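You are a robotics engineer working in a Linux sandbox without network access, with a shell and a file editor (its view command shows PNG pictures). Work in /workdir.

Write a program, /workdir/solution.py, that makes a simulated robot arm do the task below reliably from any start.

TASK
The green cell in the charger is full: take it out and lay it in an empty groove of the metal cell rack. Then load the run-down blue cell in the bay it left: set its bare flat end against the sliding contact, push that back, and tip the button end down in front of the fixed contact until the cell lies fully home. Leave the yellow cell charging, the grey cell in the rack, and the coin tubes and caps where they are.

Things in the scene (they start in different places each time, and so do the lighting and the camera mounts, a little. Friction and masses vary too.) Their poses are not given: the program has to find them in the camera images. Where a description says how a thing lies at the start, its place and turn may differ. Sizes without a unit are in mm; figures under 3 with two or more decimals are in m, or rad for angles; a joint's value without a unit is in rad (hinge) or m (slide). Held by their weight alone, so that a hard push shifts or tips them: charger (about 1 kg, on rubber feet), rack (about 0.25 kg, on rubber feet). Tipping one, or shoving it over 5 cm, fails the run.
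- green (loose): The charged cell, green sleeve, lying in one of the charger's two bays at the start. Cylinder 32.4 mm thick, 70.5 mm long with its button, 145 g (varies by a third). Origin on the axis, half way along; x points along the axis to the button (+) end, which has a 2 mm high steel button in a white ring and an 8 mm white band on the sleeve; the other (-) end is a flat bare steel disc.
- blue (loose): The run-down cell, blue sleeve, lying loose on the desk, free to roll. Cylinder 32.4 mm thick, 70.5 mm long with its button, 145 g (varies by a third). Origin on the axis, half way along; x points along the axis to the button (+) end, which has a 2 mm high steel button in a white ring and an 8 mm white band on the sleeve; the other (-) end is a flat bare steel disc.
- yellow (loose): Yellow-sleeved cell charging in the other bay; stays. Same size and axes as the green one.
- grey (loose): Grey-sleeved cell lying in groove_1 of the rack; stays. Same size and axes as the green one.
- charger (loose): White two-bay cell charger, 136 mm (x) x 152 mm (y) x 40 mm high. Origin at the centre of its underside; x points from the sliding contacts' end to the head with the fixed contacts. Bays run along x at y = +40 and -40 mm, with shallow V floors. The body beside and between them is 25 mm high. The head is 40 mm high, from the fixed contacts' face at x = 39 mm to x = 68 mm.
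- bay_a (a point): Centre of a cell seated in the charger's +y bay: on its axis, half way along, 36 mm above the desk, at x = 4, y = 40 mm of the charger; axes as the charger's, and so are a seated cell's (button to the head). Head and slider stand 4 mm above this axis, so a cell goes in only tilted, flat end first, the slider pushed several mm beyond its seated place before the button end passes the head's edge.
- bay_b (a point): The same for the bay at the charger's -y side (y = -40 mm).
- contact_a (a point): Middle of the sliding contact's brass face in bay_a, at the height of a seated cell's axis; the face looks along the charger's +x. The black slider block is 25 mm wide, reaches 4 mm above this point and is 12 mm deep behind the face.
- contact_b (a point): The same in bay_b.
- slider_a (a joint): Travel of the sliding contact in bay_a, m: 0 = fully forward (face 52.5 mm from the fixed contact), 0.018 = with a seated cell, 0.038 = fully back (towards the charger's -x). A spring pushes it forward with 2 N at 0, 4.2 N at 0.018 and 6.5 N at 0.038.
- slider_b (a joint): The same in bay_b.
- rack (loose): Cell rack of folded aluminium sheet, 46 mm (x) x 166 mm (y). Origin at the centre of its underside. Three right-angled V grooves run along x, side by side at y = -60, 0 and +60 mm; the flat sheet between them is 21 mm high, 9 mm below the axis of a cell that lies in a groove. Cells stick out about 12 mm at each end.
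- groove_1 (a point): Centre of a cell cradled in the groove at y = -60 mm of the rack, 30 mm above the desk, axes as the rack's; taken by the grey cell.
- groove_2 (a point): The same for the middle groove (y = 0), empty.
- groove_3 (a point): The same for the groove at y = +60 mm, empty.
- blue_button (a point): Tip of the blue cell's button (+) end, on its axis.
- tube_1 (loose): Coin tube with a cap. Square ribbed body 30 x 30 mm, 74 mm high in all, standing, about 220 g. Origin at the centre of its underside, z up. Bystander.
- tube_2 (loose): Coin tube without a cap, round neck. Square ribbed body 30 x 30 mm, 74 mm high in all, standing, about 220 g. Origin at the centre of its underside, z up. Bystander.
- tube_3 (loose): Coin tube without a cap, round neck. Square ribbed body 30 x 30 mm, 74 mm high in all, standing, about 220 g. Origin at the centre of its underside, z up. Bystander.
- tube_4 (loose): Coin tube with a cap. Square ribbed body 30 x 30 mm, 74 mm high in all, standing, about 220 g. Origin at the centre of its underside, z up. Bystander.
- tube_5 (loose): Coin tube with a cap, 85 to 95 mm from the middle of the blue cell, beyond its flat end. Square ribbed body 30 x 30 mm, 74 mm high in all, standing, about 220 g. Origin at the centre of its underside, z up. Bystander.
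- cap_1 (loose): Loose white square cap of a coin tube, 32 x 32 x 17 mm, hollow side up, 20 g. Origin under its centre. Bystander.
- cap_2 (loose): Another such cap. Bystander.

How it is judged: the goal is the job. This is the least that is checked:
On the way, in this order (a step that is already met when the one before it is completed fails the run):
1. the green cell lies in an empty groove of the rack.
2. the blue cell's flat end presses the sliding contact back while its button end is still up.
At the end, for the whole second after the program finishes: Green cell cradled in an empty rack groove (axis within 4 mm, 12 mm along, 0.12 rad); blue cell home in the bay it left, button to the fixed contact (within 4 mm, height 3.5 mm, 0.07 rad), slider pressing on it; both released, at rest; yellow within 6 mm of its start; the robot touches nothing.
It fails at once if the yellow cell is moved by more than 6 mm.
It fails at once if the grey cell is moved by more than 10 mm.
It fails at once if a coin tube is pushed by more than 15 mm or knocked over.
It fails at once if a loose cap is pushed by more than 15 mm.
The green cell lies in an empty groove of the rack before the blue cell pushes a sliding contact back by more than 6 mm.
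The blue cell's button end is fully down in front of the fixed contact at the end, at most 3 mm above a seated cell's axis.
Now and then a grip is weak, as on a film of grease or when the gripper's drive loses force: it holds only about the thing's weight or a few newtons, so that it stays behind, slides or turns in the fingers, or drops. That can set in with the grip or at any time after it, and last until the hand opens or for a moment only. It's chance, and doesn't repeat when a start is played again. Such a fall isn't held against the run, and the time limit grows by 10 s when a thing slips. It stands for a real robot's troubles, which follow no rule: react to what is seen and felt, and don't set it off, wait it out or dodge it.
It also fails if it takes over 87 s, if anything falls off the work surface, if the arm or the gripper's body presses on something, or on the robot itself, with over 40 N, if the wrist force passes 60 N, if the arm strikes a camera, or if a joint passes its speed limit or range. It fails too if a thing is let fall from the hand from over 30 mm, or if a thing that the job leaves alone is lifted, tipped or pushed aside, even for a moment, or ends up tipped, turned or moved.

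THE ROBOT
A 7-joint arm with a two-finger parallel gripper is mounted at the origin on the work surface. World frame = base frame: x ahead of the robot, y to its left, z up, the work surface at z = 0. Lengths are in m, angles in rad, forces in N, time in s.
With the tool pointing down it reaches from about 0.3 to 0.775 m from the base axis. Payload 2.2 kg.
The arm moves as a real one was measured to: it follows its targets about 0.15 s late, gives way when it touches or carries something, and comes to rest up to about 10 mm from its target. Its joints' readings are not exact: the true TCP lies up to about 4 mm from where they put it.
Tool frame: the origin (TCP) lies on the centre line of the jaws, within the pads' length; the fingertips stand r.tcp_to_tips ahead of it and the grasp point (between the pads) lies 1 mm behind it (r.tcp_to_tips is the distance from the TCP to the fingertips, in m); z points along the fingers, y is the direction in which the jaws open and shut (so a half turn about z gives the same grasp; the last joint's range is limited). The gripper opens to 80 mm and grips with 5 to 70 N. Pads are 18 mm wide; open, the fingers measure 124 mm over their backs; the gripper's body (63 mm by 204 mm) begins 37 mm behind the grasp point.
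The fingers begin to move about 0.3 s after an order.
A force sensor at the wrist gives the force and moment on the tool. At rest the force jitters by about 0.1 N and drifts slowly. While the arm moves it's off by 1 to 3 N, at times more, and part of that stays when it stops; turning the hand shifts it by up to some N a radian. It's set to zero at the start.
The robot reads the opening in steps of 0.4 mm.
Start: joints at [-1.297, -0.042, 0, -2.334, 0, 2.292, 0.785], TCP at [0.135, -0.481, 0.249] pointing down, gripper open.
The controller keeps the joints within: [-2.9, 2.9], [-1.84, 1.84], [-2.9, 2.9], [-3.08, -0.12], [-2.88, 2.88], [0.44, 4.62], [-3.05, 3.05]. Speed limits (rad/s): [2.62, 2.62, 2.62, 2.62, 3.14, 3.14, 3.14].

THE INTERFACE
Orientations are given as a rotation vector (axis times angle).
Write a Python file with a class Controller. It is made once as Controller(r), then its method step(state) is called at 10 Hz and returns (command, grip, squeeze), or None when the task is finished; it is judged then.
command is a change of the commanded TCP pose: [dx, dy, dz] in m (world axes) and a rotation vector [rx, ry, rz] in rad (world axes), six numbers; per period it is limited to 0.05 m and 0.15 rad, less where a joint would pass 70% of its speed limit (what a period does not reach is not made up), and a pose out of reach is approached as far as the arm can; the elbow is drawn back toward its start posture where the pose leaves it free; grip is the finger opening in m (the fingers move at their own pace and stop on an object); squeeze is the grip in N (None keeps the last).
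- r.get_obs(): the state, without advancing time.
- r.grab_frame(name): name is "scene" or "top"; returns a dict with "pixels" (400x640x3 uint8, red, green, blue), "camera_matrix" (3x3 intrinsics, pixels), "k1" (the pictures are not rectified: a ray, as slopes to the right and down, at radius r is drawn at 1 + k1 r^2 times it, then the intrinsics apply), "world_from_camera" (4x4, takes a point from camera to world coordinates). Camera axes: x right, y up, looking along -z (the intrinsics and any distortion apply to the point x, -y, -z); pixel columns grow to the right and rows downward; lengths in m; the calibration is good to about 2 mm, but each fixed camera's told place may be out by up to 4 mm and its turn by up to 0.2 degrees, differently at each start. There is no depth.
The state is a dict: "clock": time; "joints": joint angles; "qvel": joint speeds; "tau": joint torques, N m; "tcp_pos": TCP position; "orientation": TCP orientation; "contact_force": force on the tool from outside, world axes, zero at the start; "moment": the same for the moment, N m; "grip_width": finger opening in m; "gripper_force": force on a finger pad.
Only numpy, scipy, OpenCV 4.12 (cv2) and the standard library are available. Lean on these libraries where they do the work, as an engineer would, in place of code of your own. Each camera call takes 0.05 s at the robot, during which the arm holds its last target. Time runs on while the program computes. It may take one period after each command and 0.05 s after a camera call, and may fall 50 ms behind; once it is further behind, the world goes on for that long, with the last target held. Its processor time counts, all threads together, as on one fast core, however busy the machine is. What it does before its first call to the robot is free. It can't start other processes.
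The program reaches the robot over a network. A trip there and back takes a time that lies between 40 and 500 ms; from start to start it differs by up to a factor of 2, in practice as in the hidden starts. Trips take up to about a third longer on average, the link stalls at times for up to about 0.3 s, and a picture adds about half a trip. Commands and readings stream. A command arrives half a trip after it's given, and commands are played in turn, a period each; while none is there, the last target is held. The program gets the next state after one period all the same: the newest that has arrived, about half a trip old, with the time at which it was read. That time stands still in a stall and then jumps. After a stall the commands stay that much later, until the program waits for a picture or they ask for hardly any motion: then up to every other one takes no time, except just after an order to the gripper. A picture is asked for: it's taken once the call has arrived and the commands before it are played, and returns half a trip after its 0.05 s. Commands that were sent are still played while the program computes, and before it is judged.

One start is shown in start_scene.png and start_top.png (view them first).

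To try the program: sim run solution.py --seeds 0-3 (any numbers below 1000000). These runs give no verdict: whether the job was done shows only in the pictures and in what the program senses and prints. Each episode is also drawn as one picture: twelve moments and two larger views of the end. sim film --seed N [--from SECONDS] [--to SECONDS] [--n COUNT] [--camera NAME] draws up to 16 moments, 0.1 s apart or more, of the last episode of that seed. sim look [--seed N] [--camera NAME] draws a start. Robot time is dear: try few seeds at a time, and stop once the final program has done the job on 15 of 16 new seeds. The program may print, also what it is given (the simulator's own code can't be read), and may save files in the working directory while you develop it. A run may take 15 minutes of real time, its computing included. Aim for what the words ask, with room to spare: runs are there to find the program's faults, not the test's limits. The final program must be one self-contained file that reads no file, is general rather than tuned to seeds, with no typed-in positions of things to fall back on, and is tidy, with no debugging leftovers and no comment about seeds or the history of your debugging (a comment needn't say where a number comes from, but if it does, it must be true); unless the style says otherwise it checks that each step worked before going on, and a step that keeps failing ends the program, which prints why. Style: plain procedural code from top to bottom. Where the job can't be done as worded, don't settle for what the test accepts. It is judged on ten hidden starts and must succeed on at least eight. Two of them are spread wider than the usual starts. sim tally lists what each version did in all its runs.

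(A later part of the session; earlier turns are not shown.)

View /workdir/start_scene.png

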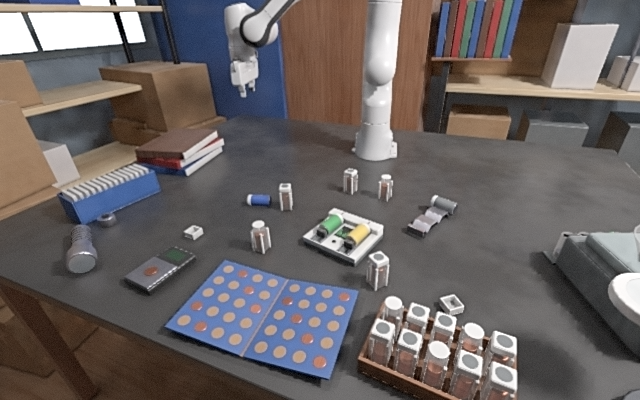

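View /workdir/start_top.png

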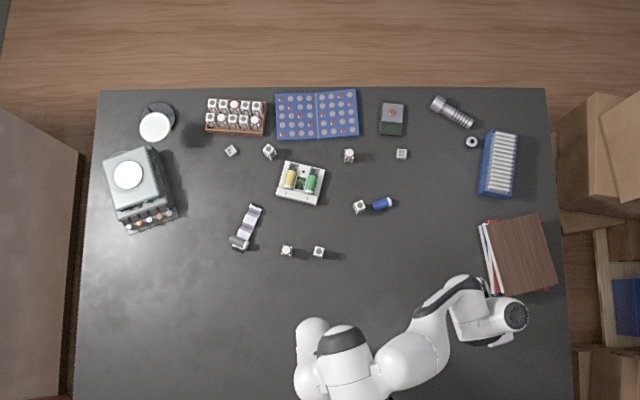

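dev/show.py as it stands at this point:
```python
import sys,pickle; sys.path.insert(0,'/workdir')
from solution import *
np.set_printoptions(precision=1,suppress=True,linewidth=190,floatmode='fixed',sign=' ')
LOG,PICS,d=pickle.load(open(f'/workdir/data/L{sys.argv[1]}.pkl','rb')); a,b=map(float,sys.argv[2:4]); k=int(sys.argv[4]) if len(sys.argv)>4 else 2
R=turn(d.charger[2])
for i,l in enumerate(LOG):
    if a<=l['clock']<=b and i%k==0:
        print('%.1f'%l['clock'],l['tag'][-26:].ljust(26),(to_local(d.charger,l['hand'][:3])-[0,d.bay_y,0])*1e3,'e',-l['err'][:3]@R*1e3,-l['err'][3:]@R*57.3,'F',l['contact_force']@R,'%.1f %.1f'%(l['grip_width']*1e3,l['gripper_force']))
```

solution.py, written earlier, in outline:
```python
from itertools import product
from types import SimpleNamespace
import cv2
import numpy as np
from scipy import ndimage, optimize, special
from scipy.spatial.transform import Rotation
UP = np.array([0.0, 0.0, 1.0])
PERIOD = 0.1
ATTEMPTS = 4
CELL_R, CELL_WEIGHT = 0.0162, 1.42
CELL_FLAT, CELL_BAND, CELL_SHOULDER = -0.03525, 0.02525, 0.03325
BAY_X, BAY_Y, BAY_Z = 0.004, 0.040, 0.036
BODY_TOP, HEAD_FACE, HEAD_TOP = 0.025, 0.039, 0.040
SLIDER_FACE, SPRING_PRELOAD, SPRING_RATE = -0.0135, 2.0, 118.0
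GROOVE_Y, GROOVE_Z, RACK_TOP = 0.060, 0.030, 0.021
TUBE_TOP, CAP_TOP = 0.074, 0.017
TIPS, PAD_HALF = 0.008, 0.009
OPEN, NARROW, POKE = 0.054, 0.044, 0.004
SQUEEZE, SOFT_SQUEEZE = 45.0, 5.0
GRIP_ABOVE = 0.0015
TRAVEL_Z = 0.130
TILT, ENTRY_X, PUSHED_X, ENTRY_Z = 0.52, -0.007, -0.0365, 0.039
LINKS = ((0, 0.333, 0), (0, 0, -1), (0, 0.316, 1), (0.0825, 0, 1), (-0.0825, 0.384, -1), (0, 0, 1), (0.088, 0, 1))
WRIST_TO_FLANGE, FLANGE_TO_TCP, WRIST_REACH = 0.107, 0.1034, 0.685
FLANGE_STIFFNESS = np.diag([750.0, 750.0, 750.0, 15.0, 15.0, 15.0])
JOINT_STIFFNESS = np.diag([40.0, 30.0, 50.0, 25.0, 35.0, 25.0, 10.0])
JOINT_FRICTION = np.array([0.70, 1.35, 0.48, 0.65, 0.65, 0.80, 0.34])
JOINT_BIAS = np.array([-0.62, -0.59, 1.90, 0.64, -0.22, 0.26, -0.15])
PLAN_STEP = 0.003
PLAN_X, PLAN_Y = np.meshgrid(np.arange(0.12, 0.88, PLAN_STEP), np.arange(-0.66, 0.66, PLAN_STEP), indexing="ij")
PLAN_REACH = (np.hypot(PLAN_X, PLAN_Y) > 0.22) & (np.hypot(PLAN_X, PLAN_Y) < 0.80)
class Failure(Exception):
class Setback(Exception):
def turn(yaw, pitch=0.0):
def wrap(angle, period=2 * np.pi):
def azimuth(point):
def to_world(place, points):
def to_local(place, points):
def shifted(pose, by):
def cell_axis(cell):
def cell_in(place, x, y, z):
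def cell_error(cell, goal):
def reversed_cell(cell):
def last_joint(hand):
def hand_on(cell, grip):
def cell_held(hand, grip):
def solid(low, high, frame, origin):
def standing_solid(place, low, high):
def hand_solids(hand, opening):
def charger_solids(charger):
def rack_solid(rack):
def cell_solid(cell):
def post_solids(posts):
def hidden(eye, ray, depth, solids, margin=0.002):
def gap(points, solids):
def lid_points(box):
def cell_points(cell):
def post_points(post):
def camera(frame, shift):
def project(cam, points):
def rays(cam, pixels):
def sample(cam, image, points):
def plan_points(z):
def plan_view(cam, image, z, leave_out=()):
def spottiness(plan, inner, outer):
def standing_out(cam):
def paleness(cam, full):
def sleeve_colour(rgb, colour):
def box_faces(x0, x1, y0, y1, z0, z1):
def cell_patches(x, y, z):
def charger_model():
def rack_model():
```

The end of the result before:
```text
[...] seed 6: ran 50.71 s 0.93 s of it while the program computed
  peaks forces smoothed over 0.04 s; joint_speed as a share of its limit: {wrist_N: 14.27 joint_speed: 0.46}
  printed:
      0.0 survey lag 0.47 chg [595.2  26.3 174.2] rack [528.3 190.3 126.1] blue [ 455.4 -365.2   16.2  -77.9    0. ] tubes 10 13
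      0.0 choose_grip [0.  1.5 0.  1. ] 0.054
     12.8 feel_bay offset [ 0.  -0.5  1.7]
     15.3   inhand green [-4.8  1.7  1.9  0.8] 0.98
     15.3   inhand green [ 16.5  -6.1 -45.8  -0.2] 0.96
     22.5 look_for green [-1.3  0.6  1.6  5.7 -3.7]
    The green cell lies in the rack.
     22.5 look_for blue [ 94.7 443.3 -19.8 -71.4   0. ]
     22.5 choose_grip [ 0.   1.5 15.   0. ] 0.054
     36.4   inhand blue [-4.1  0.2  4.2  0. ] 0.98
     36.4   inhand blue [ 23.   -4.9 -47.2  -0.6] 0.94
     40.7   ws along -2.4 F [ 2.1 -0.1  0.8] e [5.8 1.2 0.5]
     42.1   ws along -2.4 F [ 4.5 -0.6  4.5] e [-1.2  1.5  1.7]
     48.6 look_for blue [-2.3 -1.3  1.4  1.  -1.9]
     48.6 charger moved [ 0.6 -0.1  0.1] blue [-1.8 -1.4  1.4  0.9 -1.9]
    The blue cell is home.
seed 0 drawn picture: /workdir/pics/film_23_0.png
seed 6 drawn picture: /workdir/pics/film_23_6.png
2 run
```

```bash
cd /workdir; cat > dev/rk.py <<'E'
import sys,pickle; sys.path.insert(0,'/workdir')
import solution; from solution import *
np.set_printoptions(precision=1,suppress=True,linewidth=190)
U=np.array([1e3,1e3,1e3,57.3,57.3]); rows=[]
for s in sys.argv[1:]:
    LOG,PICS,d=pickle.load(open(f'/workdir/data/L{s}.pkl','rb'))
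    P=[(t,n,dict(c,rgb=c['rgb'].astype(np.float32))) for t,n,c,h in PICS]
    i=[k for k,p in enumerate(P) if p[1]=='top'][1]; cams=[P[i][2],P[i+1][2]]
    rack=find_rack(P[0][2],d.charger); d.rack=rack
    c=find_cell(cams,'green',d.supports,d.cover); g=min(grooves(d),key=lambda g:np.linalg.norm(g[:3]-c[:3])); fr=np.eye(5)[[0,1,3]]
    print(s,cell_error(c,g)*U,[cell_error(g+fit_cell([k],'green',lambda x:g+x@fr,np.array([.02,.02,1]),d.cover)[0]@fr,g)*U for k in cams],'rack in scene',(fit_model(P[1][2],rack_model(),rack)[0]-rack)*[1e3,1e3,57.3],'later',(fit_model(cams[0],rack_model(),rack)[0]-rack)*[1e3,1e3,57.3])
    row=[]
    for k in [P[0][2]]+cams:
        u=np.round(project(k,to_world(rack,[0,0,.02]))).astype(int);H=36;z=7
        im=cv2.resize(k['rgb'][u[1]-H:u[1]+H,u[0]-H:u[0]+H,::-1].astype(np.uint8),None,fx=z,fy=z,interpolation=cv2.INTER_CUBIC)
        for p in rack_model():
            if len(p)==1: cv2.polylines(im,[np.round(((project(k,to_world(rack,p[0]))-u+H+.5)*z-.5)*16).astype(np.int32)],True,(0,0,255),1,cv2.LINE_AA,4)
        row.append(im)
    rows.append(np.hstack(row))
cv2.imwrite('/workdir/pics/Z.png',np.vstack(rows))
E
python3 dev/rk.py 0 6; python3 dev/show.py 6 15 50 3;  python3 dev/show.py 0 26 42 5
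```

View /workdir/pics/Z.png

```text
0 [-2.2  1.7  3.9  8.7  4.3] [array([-0.9,  1.2,  0. ,  1.4,  0. ]), array([-6.2, -2.9,  0. ,  8.7,  0. ])] rack in scene [-2.1  5.7  0.3] later [-0.1 -0.4 -1.1]
6 [-1.3  0.6  1.6  5.7 -3.7] [array([-1. , -0.3,  0. , -0.3,  0. ]), array([0.3, 2.7, 0. , 7.3, 0. ])] rack in scene [-1.1  0.2 -0.2] later [-0.2  0.1  0.3]
15.0 _in_hand/come_to_rest/wait [  4.5  -0.0 130.0] e [-1.8  1.7 -0.1] [-0.3 -0.0 -0.1] F [ 2.0  0.7 -0.6] 31.8 45.0
15.3 travel/move                [  6.1  -3.1 130.0] e [-2.3  5.1 -0.0] [-0.2 -0.1  1.1] F [ 1.4  0.5 -1.2] 31.8 45.0
15.8 travel/move                [ 21.1 -30.1 130.0] e [-17.1  31.9  -0.1] [-0.3 -0.1 11.4] F [ 1.1  1.2 -1.2] 31.8 45.0
16.2 travel/move                [ 52.6 -78.0 130.0] e [-38.4  56.8  -1.6] [-0.3 -0.3 24.5] F [ 2.3  1.1 -1.3] 31.8 45.0
16.5 travel/move                [  77.2 -109.0  130.0] e [-34.6  40.1  -2.1] [-0.2 -0.5 22.2] F [ 0.7 -0.7 -1.4] 31.8 45.0
16.8 lay_down/move              [  83.7 -116.4  125.1] e [-11.3  10.7   3.5] [ 0.1 -0.5  9.4] F [ 0.0 -0.1 -2.1] 31.8 45.0
17.1 lay_down/move              [  83.7 -116.4   80.9] e [  0.0   1.2  47.4] [ 0.2 -0.4  1.5] F [ 1.1  0.2 -0.9] 31.8 45.0
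17.4 lay_down/move              [  83.7 -116.4   51.5] e [  3.3   3.8  50.5] [ 0.1 -0.6  0.7] F [ 2.2 -0.2 -1.8] 31.8 45.0
17.7 n/settle/come_to_rest/wait [  83.7 -116.4   51.5] e [  5.2   5.9  11.9] [ 0.2 -0.5  0.4] F [ 1.5 -0.1 -3.0] 31.8 45.0
18.0 y_down/settle/come_to_rest [  83.7 -116.4   51.5] e [ 1.2  3.6 -2.0] [ 0.1 -0.1  0.5] F [ 0.4  0.0 -1.1] 31.8 45.0
18.3 lay_down/touch             [  83.7 -116.4   47.7] e [ 0.2  3.0  2.5] [-0.0 -0.1  0.4] F [ 0.7 -0.0 -1.2] 31.8 45.0
18.6 lay_down/touch             [  83.7 -116.4   42.0] e [ 0.1  2.8  8.3] [-0.1 -0.1  0.4] F [ 0.3 -0.3 -1.5] 31.8 45.0
18.9 lay_down/touch             [  83.7 -116.4   36.3] e [  0.5   2.6  10.8] [-0.0 -0.3  0.4] F [ 0.9  0.1 -1.1] 31.8 45.0
19.1 lay_down/touch             [  83.7 -116.4   30.5] e [  0.6   2.1  10.2] [-0.0 -0.3  0.5] F [ 1.2  0.1 -1.2] 31.8 45.0
19.5 lay_down/open_hand/wait    [  83.7 -116.4   38.9] e [-1.1  0.9 -1.8] [-0.3 -0.1  0.4] F [-0.8 -0.8  1.0] 31.8 45.0
19.8 lay_down/open_hand/wait    [  83.7 -116.4   38.9] e [-1.5  0.3 -1.4] [-0.3 -0.2  0.4] F [ 0.5 -0.3 -1.1] 31.8 45.0
20.1 tand_back/travel/rise/move [  83.7 -116.4   42.5] e [-0.8  0.7 -3.5] [-0.3 -0.3  0.4] F [ 0.4 -0.5  0.4] 42.7 0.0
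20.3 tand_back/travel/rise/move [  83.7 -116.4   75.3] e [ -0.7   0.9 -36.4] [-0.2 -0.3  0.4] F [ 0.7 -0.4  0.2] 43.8 0.0
20.6 tand_back/travel/rise/move [  83.7 -116.4  119.1] e [ -2.4  -0.1 -70.9] [-0.4 -0.2  0.4] F [ 1.0 -0.4 -1.1] 43.8 0.0
21.0 stand_back/travel/move     [  85.2 -109.9  130.8] e [ -7.0  -9.1 -36.4] [-0.5 -0.1  0.8] F [ 0.5 -1.6  1.1] 43.8 0.0
21.3 stand_back/travel/move     [102.7 -53.9 138.3] e [-20.3 -63.7  -7.8] [-0.4 -0.2  5.5] F [ 0.8 -1.1  0.1] 43.8 0.0
21.6 stand_back/travel/move     [ 150.5   38.9  152.5] e [ -64.5 -133.0  -22.4] [-0.2 -0.8 12.6] F [ 0.3 -0.0  0.0] 43.8 0.0
21.9 stand_back/travel/move     [ 205.5  104.3  165.0] e [ -98.7 -120.7  -27.2] [ 0.2 -1.4 14.0] F [-0.2 -1.8  2.3] 43.8 0.0
22.2 stand_back/travel/move     [ 230.1  125.8  170.0] e [-66.2 -50.8 -16.4] [-0.7 -1.9  7.5] F [ 0.6  2.8 -0.2] 43.8 0.0
22.5 reach_for/travel/move      [ 226.4  129.3  169.3] e [-11.6  -9.3  -2.8] [-0.1 -1.0  2.1] F [ 1.0 -0.9 -0.6] 43.8 0.0
24.1 reach_for/travel/move      [ 194.6  163.7  163.3] e [ 34.8 -35.0   8.8] [ 2.5  0.7 -0.3] F [-0.2 -0.3 -0.2] 43.8 0.0
24.4 reach_for/travel/move      [ 144.6  243.6  152.0] e [ 62.5 -90.5  19.2] [ 5.5  2.1 -0.8] F [ 0.3 -1.0  0.9] 53.3 0.0
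24.6 reach_for/travel/move      [ 110.4  346.3  140.0] e [  49.9 -123.5   23.6] [ 6.8  3.7 -1.7] F [ 0.7 -3.0  1.7] 54.1 0.0
24.9 reach_for/travel/move      [ 100.5  423.1  132.0] e [ 21.7 -96.9  18.1] [ 6.4  1.8 -1.5] F [-2.3 -0.3 -0.3] 54.1 0.0
25.2 reach_for/move             [  99.9  443.1  126.8] e [  7.8 -28.3   9.4] [ 3.5  0.3 -0.8] F [-0.3  1.1  0.4] 54.1 0.0
25.6 reach_for/move             [  99.9  443.1   97.9] e [  0.7   5.6  30.7] [ 1.3 -0.0 -0.2] F [-0.7  1.5  0.5] 54.1 0.0
25.9 reach_for/move             [  99.9  443.1   59.3] e [-1.3  0.1 50.7] [ 0.3 -0.1  0.2] F [-1.0 -0.1  1.0] 54.1 0.0
26.1 r/settle/come_to_rest/wait [  99.9  443.1   49.7] e [ 1.7 -0.3 15.5] [ 0.3 -0.3  0.3] F [ 0.1  0.9 -0.7] 54.1 0.0
26.4 r/settle/come_to_rest/wait [  99.9  443.1   49.7] e [-1.0 -0.3 -0.6] [ 0.0  0.3  0.0] F [ 0.0  0.1 -0.6] 54.1 0.0
26.8 ch_for/settle/come_to_rest [  99.9  443.1   49.7] e [-3.1 -0.5 -0.3] [-0.6  0.9 -0.3] F [-0.0 -0.3  0.7] 54.1 0.0
27.0 reach_for/move             [  99.9  443.1   40.6] e [-3.6 -0.6  8.5] [-0.9  1.2 -0.1] F [ 0.1 -0.2  0.7] 54.1 0.0
27.4 reach_for/move             [  99.9  443.1   26.8] e [-2.8 -1.0 19.3] [-0.5  0.8  0.5] F [-0.1  1.1  1.1] 54.1 0.0
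27.6 reach_for/move             [  99.9  443.1   17.7] e [-1.7 -1.5 13.0] [-0.8  1.0  0.1] F [-0.6 -0.1 -0.2] 54.1 0.0
27.9 each_for/come_to_rest/wait [  99.9  443.1   17.7] e [-2.3 -1.5  1.6] [-1.0  1.2  0.2] F [-0.2  0.4  0.2] 54.1 0.0
28.2 reach_for/come_to_rest     [  99.9  443.1   17.7] e [-3.2 -0.9  0.4] [-1.1  1.4  0.5] F [ 0.1 -0.0  0.4] 54.1 0.0
28.6 r/settle/come_to_rest/wait [  99.9  443.1   17.7] e [-3.3 -0.9  0.5] [-1.1  1.4  0.6] F [ 0.1 -0.4  0.3] 54.1 0.0
28.9 r/settle/come_to_rest/wait [  99.9  443.1   17.7] e [-3.4 -0.9  0.6] [-1.1  1.4  0.6] F [ 0.1 -0.2  0.5] 54.1 0.0
29.1 r/settle/come_to_rest/wait [  99.9  443.1   17.7] e [-3.4 -0.8  0.7] [-1.2  1.4  0.6] F [ 0.2  0.1  0.3] 54.1 0.0
29.4 r/settle/come_to_rest/wait [  99.9  443.1   17.7] e [-1.8  0.7  0.5] [-0.4  0.5  0.3] F [-0.1 -0.2  0.6] 54.1 0.0
29.8 close_hand/wait            [  99.9  443.1   17.7] e [-1.4  0.8  0.3] [ 0.0  0.1  0.1] F [-0.5 -0.3  0.3] 54.1 0.0
30.1 close_hand/wait            [  99.9  443.1   17.7] e [-0.5 -0.0 -0.4] [ 0.1 -0.2  0.1] F [-0.1 -0.5  0.1] 54.1 0.0
30.3 close_hand/wait            [  99.9  443.1   17.7] e [-0.2 -0.5 -0.7] [ 0.2 -0.3  0.1] F [ 0.5 -0.3  0.6] 33.3 0.0
30.6 rise/move                  [  99.9  443.1   31.2] e [ -0.3  -0.5 -14.2] [ 0.3 -0.4  0.1] F [ 0.2  0.3  0.3] 31.8 42.3
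30.8 rise/move                  [  99.9  443.1   62.6] e [ -1.0  -0.5 -44.4] [ 0.3 -0.3  0.1] F [-0.5 -0.4 -2.4] 31.8 42.3
31.2 rise/move                  [  99.9  443.1   96.3] e [ -3.7   1.0 -47.9] [ 0.3 -0.1  0.1] F [ 0.5 -0.7 -2.5] 31.8 42.3
31.6 rise/move                  [  99.9  443.1  123.3] e [ -4.0   1.0 -39.8] [ 0.3 -0.0  0.1] F [ 1.3  1.1 -3.3] 31.8 42.3
31.8 insert/travel/move         [  98.6  441.3  130.0] e [ -2.0   2.4 -15.0] [ 0.3 -0.0 -1.1] F [-0.4  0.6 -1.1] 31.8 42.3
32.1 insert/travel/move         [  87.4  424.4  129.5] e [ 10.6  18.3   0.2] [  0.3  -0.1 -12.1] F [ 0.2 -0.1 -0.8] 31.8 42.3
32.5 insert/travel/move         [  67.8  391.4  128.7] e [ 23.9  38.3   1.1] [  0.1   0.0 -27.2] F [ 0.7 -0.3 -0.3] 31.8 42.3
32.8 insert/travel/move         [  49.4  355.1  127.8] e [ 24.6  45.6   1.5] [ -0.3   0.3 -33.1] F [ 1.4  0.6 -2.1] 31.8 42.3
33.0 insert/travel/move         [  33.6  317.5  126.9] e [ 20.2  45.5   0.9] [ -0.4   0.4 -33.5] F [ 1.1 -1.5 -0.5] 31.8 42.3
33.4 insert/travel/move         [  20.4  278.8  126.0] e [ 17.2  47.5   1.0] [ -0.6   0.2 -33.6] F [ 2.3  0.8 -1.6] 31.8 42.3
33.6 insert/travel/move         [   9.8  239.2  125.1] e [ 14.0  49.2   0.7] [ -0.5  -0.6 -33.8] F [ 3.0 -0.3 -0.8] 31.8 42.3
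34.0 insert/travel/move         [   2.1  198.9  124.3] e [ 8.2 50.8 -2.8] [ -0.7   0.1 -33.9] F [ 0.9  1.5 -0.6] 31.8 42.3
34.2 insert/travel/move         [ -2.9 158.0 123.4] e [ 5.1 51.8 -1.1] [ -0.8   0.1 -33.9] F [ 0.8  3.5 -3.2] 31.8 42.3
34.5 insert/travel/move         [ -5.0 116.8 122.5] e [ 1.6 52.7 -1.7] [ -1.0  -0.1 -33.8] F [ 0.8  0.3 -2.0] 31.8 42.3
34.9 insert/travel/move         [ -4.3  75.5 121.6] e [-1.8 53.3 -1.5] [ -1.1  -0.4 -33.8] F [ 0.6  2.1 -1.8] 31.8 42.3
35.1 insert/travel/move         [ -0.7  34.2 120.7] e [-5.0 54.6 -1.3] [ -1.3  -0.7 -33.8] F [-0.7  2.1 -1.2] 31.8 42.3
35.5 insert/travel/move         [   3.3    6.8  120.1] e [-5.7 41.4 -1.2] [ -1.3  -0.9 -26.3] F [-1.5  2.1 -1.2] 31.8 42.3
35.8 _in_hand/come_to_rest/wait [  4.5  -0.0 120.0] e [-1.4 14.4 -0.3] [ -0.3  -0.4 -10.2] F [-0.7  2.1 -1.7] 31.8 42.3
36.0 _in_hand/come_to_rest/wait [  4.5  -0.0 120.0] e [ 1.1  2.6  0.0] [-0.0 -0.4 -0.8] F [-0.3  2.0 -1.5] 31.8 42.3
36.4 insert/move                [  5.0  -0.0 118.9] e [ 0.6  0.3  0.2] [-0.4  0.2  0.5] F [-0.9  2.3 -1.7] 31.8 42.3
36.9 insert/move                [  9.8  -0.0 108.8] e [-4.8 -0.6  7.8] [-0.8  7.4  0.4] F [ 0.2  1.4 -1.0] 31.8 42.3
37.2 insert/move                [18.1 -0.1 91.0] e [-8.0  3.4 21.6] [-0.1 15.4 -0.2] F [-0.7  2.2 -1.2] 31.8 42.3
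37.5 insert/move                [22.8 -0.0 80.9] e [-3.7  5.0 16.2] [ 0.4 11.3 -0.1] F [-0.1  1.9 -1.9] 31.8 42.3
37.8 t/settle/come_to_rest/wait [23.4 -0.0 79.8] e [ 0.5  1.4  2.6] [-0.5  2.5 -0.0] F [-1.5  2.0 -2.4] 31.8 42.3
38.1 t/settle/come_to_rest/wait [23.4 -0.0 79.8] e [ 0.4 -0.2 -0.9] [-1.2 -0.3 -0.1] F [-0.1  2.0 -2.0] 31.8 42.3
38.4 insert/move                [23.4 -0.0 76.2] e [ 0.0 -1.1  2.2] [-1.4 -0.5 -0.1] F [-0.4  2.1 -1.9] 31.8 42.3
38.7 insert/move                [23.4 -0.0 65.2] e [  0.2   0.3  10.7] [-0.5 -0.5  0.1] F [-0.8  2.5 -2.1] 31.8 42.3
39.0 insert/move                [23.4 -0.0 57.8] e [  0.1   1.1  10.8] [ 0.4 -0.3  0.4] F [-0.4  1.1 -2.4] 31.8 42.3
39.3 insert/come_to_rest/wait   [23.4 -0.0 57.8] e [ 0.8  1.7 -0.1] [ 0.6 -0.2  0.1] F [-0.5  1.7 -2.1] 31.8 42.3
39.6 insert/come_to_rest        [23.4 -0.0 57.8] e [ 0.1  1.3 -0.9] [ 0.7 -0.1 -0.3] F [-0.5  2.2 -1.9] 31.8 42.3
39.9 insert/touch               [18.9 -0.0 57.8] e [ 4.5  1.2 -1.2] [ 0.8 -0.1 -0.5] F [-0.5  2.1 -2.0] 31.8 42.3
40.2 insert/touch               [14.5 -0.0 57.8] e [ 5.5 -0.0  1.0] [-0.6 -0.0  0.0] F [-0.5  2.0 -1.1] 31.8 42.3
40.5 insert/touch               [10.0 -0.0 57.8] e [ 5.5  1.2  0.4] [-0.7  0.0  0.2] F [-0.7  2.2 -2.3] 31.8 42.3
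40.8 rt/work_spring/work_spring [ 5.7 -0.0 57.6] e [ 8.5  1.2  0.8] [-0.5 -0.2  0.3] F [ 2.0  1.9 -1.7] 31.8 42.3
41.1 rt/work_spring/work_spring [-2.7 -0.0 57.0] e [ 11.4   1.3   1.8] [-0.3 -0.1  0.5] F [ 2.8  2.0 -0.8] 31.8 42.3
41.4 rt/work_spring/work_spring [-8.3  0.0 56.6] e [ 8.7  1.4  1.9] [-0.3  0.3  0.5] F [ 3.1  1.7  1.0] 31.8 45.0
41.7 insert/come_to_rest/wait   [-8.3  0.0 56.6] e [ 0.7  1.4  1.8] [-0.2  0.3  0.5] F [ 3.9  1.2  2.6] 31.8 45.0
42.0 insert/come_to_rest        [-8.3  0.0 56.6] e [-1.2  1.5  1.7] [-0.2  0.1  0.6] F [ 4.6  2.0  2.3] 31.8 45.0
42.3 rt/work_spring/work_spring [-6.7  0.0 53.7] e [-2.7  1.5  4.5] [-0.1 -5.3  0.6] F [ 4.3  1.9  2.7] 31.8 45.0
42.6 rt/work_spring/work_spring [-4.9 -0.0 49.2] e [-5.1  0.7  5.3] [ -0.0 -11.6   0.7] F [ 4.9  3.5  2.7] 31.8 45.0
42.9 rt/work_spring/work_spring [-3.7 -0.0 44.4] e [-4.6 -0.3  4.2] [ -0.3 -12.6   0.3] F [ 5.3  2.9  1.9] 31.8 45.0
43.2 rt/work_spring/work_spring [-3.2 -0.0 40.0] e [-2.6 -0.0  4.7] [ -0.6 -11.6  -0.1] F [ 5.4  3.1  2.8] 31.8 45.0
43.5 insert/come_to_rest/wait   [-3.2 -0.0 39.5] e [-0.9  0.3  1.0] [-0.5 -4.3 -0.2] F [ 4.7  3.1  2.8] 31.8 45.0
43.8 insert/come_to_rest/wait   [-3.2 -0.0 39.5] e [ 1.3  0.2 -0.3] [-0.5 -0.5 -0.2] F [ 3.0  2.6 -0.8] 31.8 45.0
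44.1 rt/work_spring/work_spring [-1.0 -0.0 39.0] e [-0.8  0.2  0.2] [-0.5 -0.5 -0.2] F [ 3.2  2.7 -1.5] 31.8 45.0
44.4 insert/touch               [ 1.1 -0.0 37.2] e [-2.9  0.3  2.0] [-0.5 -0.5 -0.2] F [ 3.4  2.5 -1.8] 31.8 45.0
44.7 insert/touch               [ 1.1 -0.0 33.4] e [-2.2  0.2  5.3] [-0.6 -0.3 -0.2] F [ 2.4  2.6  0.2] 31.8 45.0
45.0 insert/give_way            [ 1.1 -0.0 38.6] e [-1.5  0.2  0.0] [-0.6 -0.2 -0.2] F [ 3.0  3.1  1.4] 31.8 45.0
45.3 insert/open_hand/wait      [ 1.1 -0.0 38.6] e [-1.5  0.2 -0.4] [-0.6 -0.2 -0.2] F [ 5.2  3.8  5.5] 31.8 45.0
45.6 insert/open_hand/wait      [ 1.1 -0.0 38.6] e [-1.4  0.3  0.2] [-0.6 -0.2 -0.2] F [ 0.9  2.5 -1.3] 31.8 45.0
45.9 withdraw/open_hand/wait    [ 1.1 -0.0 38.6] e [ 0.4 -0.4 -0.9] [-0.6 -0.4 -0.1] F [-0.8  2.0 -0.0] 43.5 0.0
46.2 tand_back/travel/rise/move [ 1.1 -0.0 49.6] e [  0.7  -0.6 -12.1] [-0.6 -0.4 -0.0] F [-0.8  2.1  0.1] 43.8 0.0
46.5 tand_back/travel/rise/move [ 1.1 -0.0 93.4] e [  0.3  -0.7 -54.8] [-0.6 -0.3 -0.0] F [-0.5  2.3 -0.5] 43.8 0.0
46.8 tand_back/travel/rise/move [  1.1  -0.0 126.3] e [ -4.6  -1.9 -60.0] [-0.7  0.1 -0.1] F [-2.4  2.1 -0.2] 43.8 0.0
47.1 raw/stand_back/travel/move [ 17.1  -9.6 132.2] e [-20.2   7.8 -15.1] [-0.7  0.8 -1.3] F [-1.0  2.2  0.5] 43.8 0.0
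47.4 raw/stand_back/travel/move [ 82.1 -41.8 141.1] e [-78.3  39.4 -10.1] [-0.9  3.5 -6.2] F [-1.8  2.3  0.2] 43.8 0.0
47.7 raw/stand_back/travel/move [180.9 -71.2 154.4] e [-139.5   40.6  -24.6] [ -1.6   6.1 -10.2] F [-1.4  3.3 -2.2] 43.8 0.0
48.0 raw/stand_back/travel/move [261.8 -78.6 165.6] e [-132.6    8.9  -23.4] [-1.8  5.3 -9.7] F [-2.4  2.0  0.5] 43.8 0.0
48.3 raw/stand_back/travel/move [293.2 -77.4 170.0] e [-66.4  -6.4 -13.3] [-0.4  2.4 -5.3] F [ 2.2  1.3 -1.9] 43.8 0.0
48.6                            [293.2 -77.4 170.0] e [-9.7 -1.8 -2.3] [ 0.4  0.0 -1.1] F [-0.5  1.1 -0.9] 43.8 0.0
26.3 reach_for/travel/move      [ 286.6 -110.5  169.3] e [ 2.0  9.3  2.7] [-0.4  0.4 -0.4] F [ 0.1  4.4  0.2] 43.8 0.0
27.5 reach_for/travel/move      [ 265.6 -224.4  156.0] e [  20.5  116.9   17.3] [ -1.7   0.2 -11.7] F [ 0.4  5.2  0.5] 43.8 0.0
28.0 reach_for/travel/move      [ 290.7 -407.0  136.7] e [-24.0 183.6  30.1] [ -3.4   0.5 -17.7] F [-2.0  4.8 -0.4] 54.1 0.0
28.4 reach_for/move             [ 315.9 -471.3  126.1] e [-20.9  75.6  16.5] [-2.6 -0.8 -9.1] F [ 1.1  5.1  2.1] 54.1 0.0
29.0 reach_for/move             [ 315.9 -471.3   71.3] e [-0.1  2.7 58.3] [-0.7 -0.7 -1.7] F [-1.5  3.4  1.0] 54.1 0.0
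29.5 r/settle/come_to_rest/wait [ 315.9 -471.3   67.4] e [  1.5   4.2  15.1] [-0.2 -0.9 -1.2] F [-0.4  4.1  0.1] 54.1 0.0
30.0 reach_for/move             [ 315.9 -471.3   65.9] e [ 0.4  2.3  0.7] [-0.6 -0.3 -1.0] F [-1.3  4.1  0.0] 54.1 0.0
30.4 reach_for/move             [ 315.9 -471.3   44.5] e [-0.2  2.6 21.9] [-0.4  0.0 -0.8] F [-1.4  4.5  0.1] 54.1 0.0
31.0 each_for/come_to_rest/wait [ 315.9 -471.3   35.4] e [  0.9   3.4  12.0] [ 0.3  0.1  0.5] F [-1.0  4.9  1.3] 54.1 0.0
31.5 reach_for/come_to_rest     [ 315.9 -471.3   35.4] e [ 0.1  2.6 -3.9] [ 0.3  0.4  0.6] F [-1.1  4.3  0.3] 54.1 0.0
31.8 r/settle/come_to_rest/wait [ 315.9 -471.3   35.4] e [-0.0  1.9 -3.4] [ 0.2  0.4  0.5] F [-1.5  4.2  0.5] 54.1 0.0
32.5 r/settle/come_to_rest/wait [ 315.9 -471.3   35.4] e [ 0.0  1.9 -3.4] [ 0.3  0.5  0.2] F [-1.2  4.3  0.5] 54.1 0.0
33.0 ch_for/settle/come_to_rest [ 315.9 -471.3   35.4] e [ 0.7 -0.6 -1.8] [-0.2 -0.3  0.5] F [-1.7  4.3 -0.2] 54.1 0.0
33.5 close_hand/wait            [ 315.9 -471.3   35.4] e [ 1.0 -0.9 -1.6] [-0.3 -0.5  0.7] F [-1.2  4.1  0.4] 54.1 0.0
34.0 close_hand/wait            [ 315.9 -471.3   35.4] e [ 0.2 -0.6 -1.5] [-0.2 -0.2  0.8] F [-1.0  4.6  0.3] 36.7 0.0
34.5 rise/move                  [ 315.9 -471.3   59.1] e [  0.0  -0.6 -24.5] [-0.1 -0.1  0.8] F [-1.4  4.3 -1.2] 32.9 42.2
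35.0 rise/move                  [ 315.9 -471.3   98.5] e [ -1.8  -3.4 -35.3] [-0.2  0.0  0.7] F [-1.5  5.1 -1.1] 32.9 42.2
35.5 rise/move                  [ 315.9 -471.3  128.4] e [ -2.2  -2.6 -25.2] [-0.2  0.0  0.8] F [-0.9  5.4 -0.6] 31.8 44.2
36.0 travel/move                [ 315.2 -468.7  130.0] e [-1.2 -3.8 -0.4] [ 1.7  1.7  6.7] F [-1.4  4.2 -0.6] 31.8 44.2
36.5 lay_down/move              [ 314.8 -467.1  115.3] e [ 0.6 -3.2 12.8] [ 1.0  0.5  4.4] F [-1.4  5.0 -1.2] 31.8 44.2
37.0 lay_down/move              [ 314.8 -467.1   51.5] e [  1.1   2.5  57.1] [ 0.2 -0.2  1.1] F [-1.3  4.2  0.2] 31.8 44.2
37.5 n/settle/come_to_rest/wait [ 314.8 -467.1   51.5] e [ 1.2  2.8 -2.9] [-0.1 -0.0  1.2] F [-1.1  5.0 -1.6] 31.8 44.2
38.0 lay_down/touch             [ 314.8 -467.1   44.1] e [ 0.6  0.7  6.2] [-0.4 -0.1  1.1] F [-1.3  4.6 -1.1] 31.8 44.2
38.5 lay_down/touch             [ 314.8 -467.1   34.9] e [ 0.5  0.4  8.2] [-0.1 -0.2  0.5] F [-1.2  4.4 -0.9] 31.8 44.2
39.0 lay_down/open_hand/wait    [ 314.8 -467.1   36.9] e [-0.3 -1.1 -0.9] [-0.3 -0.1  0.5] F [-2.2  3.4  1.1] 31.8 44.3
39.5 lay_down/open_hand/wait    [ 314.8 -467.1   36.9] e [-0.2 -1.5 -0.6] [-0.2 -0.2  0.5] F [-1.0  3.9 -0.7] 32.1 23.2
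40.0 tand_back/travel/rise/move [ 314.8 -467.1   74.1] e [  0.1  -1.3 -38.0] [-0.2 -0.2  0.6] F [-0.6  4.2  0.0] 43.8 0.0
40.5 tand_back/travel/rise/move [ 314.8 -467.1  130.0] e [ -1.5  -6.7 -46.0] [-0.5 -0.2  0.6] F [-1.8  2.8 -0.5] 43.8 0.0
41.0 stand_back/travel/move     [ 377.8 -407.5  141.1] e [-61.0 -59.8 -10.6] [-0.1 -0.4 -3.0] F [-1.7  4.7  0.0] 43.8 0.0
41.5 stand_back/travel/move     [ 475.4 -278.2  162.6] e [ -84.9 -127.7  -25.8] [ 1.1 -1.0 -5.3] F [-3.2  3.9 -3.2] 43.8 0.0
42.0 stand_back/wait            [ 501.3 -230.1  170.0] e [-19.3 -42.1  -9.7] [ 1.6 -0.0 -1.0] F [-1.0  6.7 -0.3] 43.8 0.0
```

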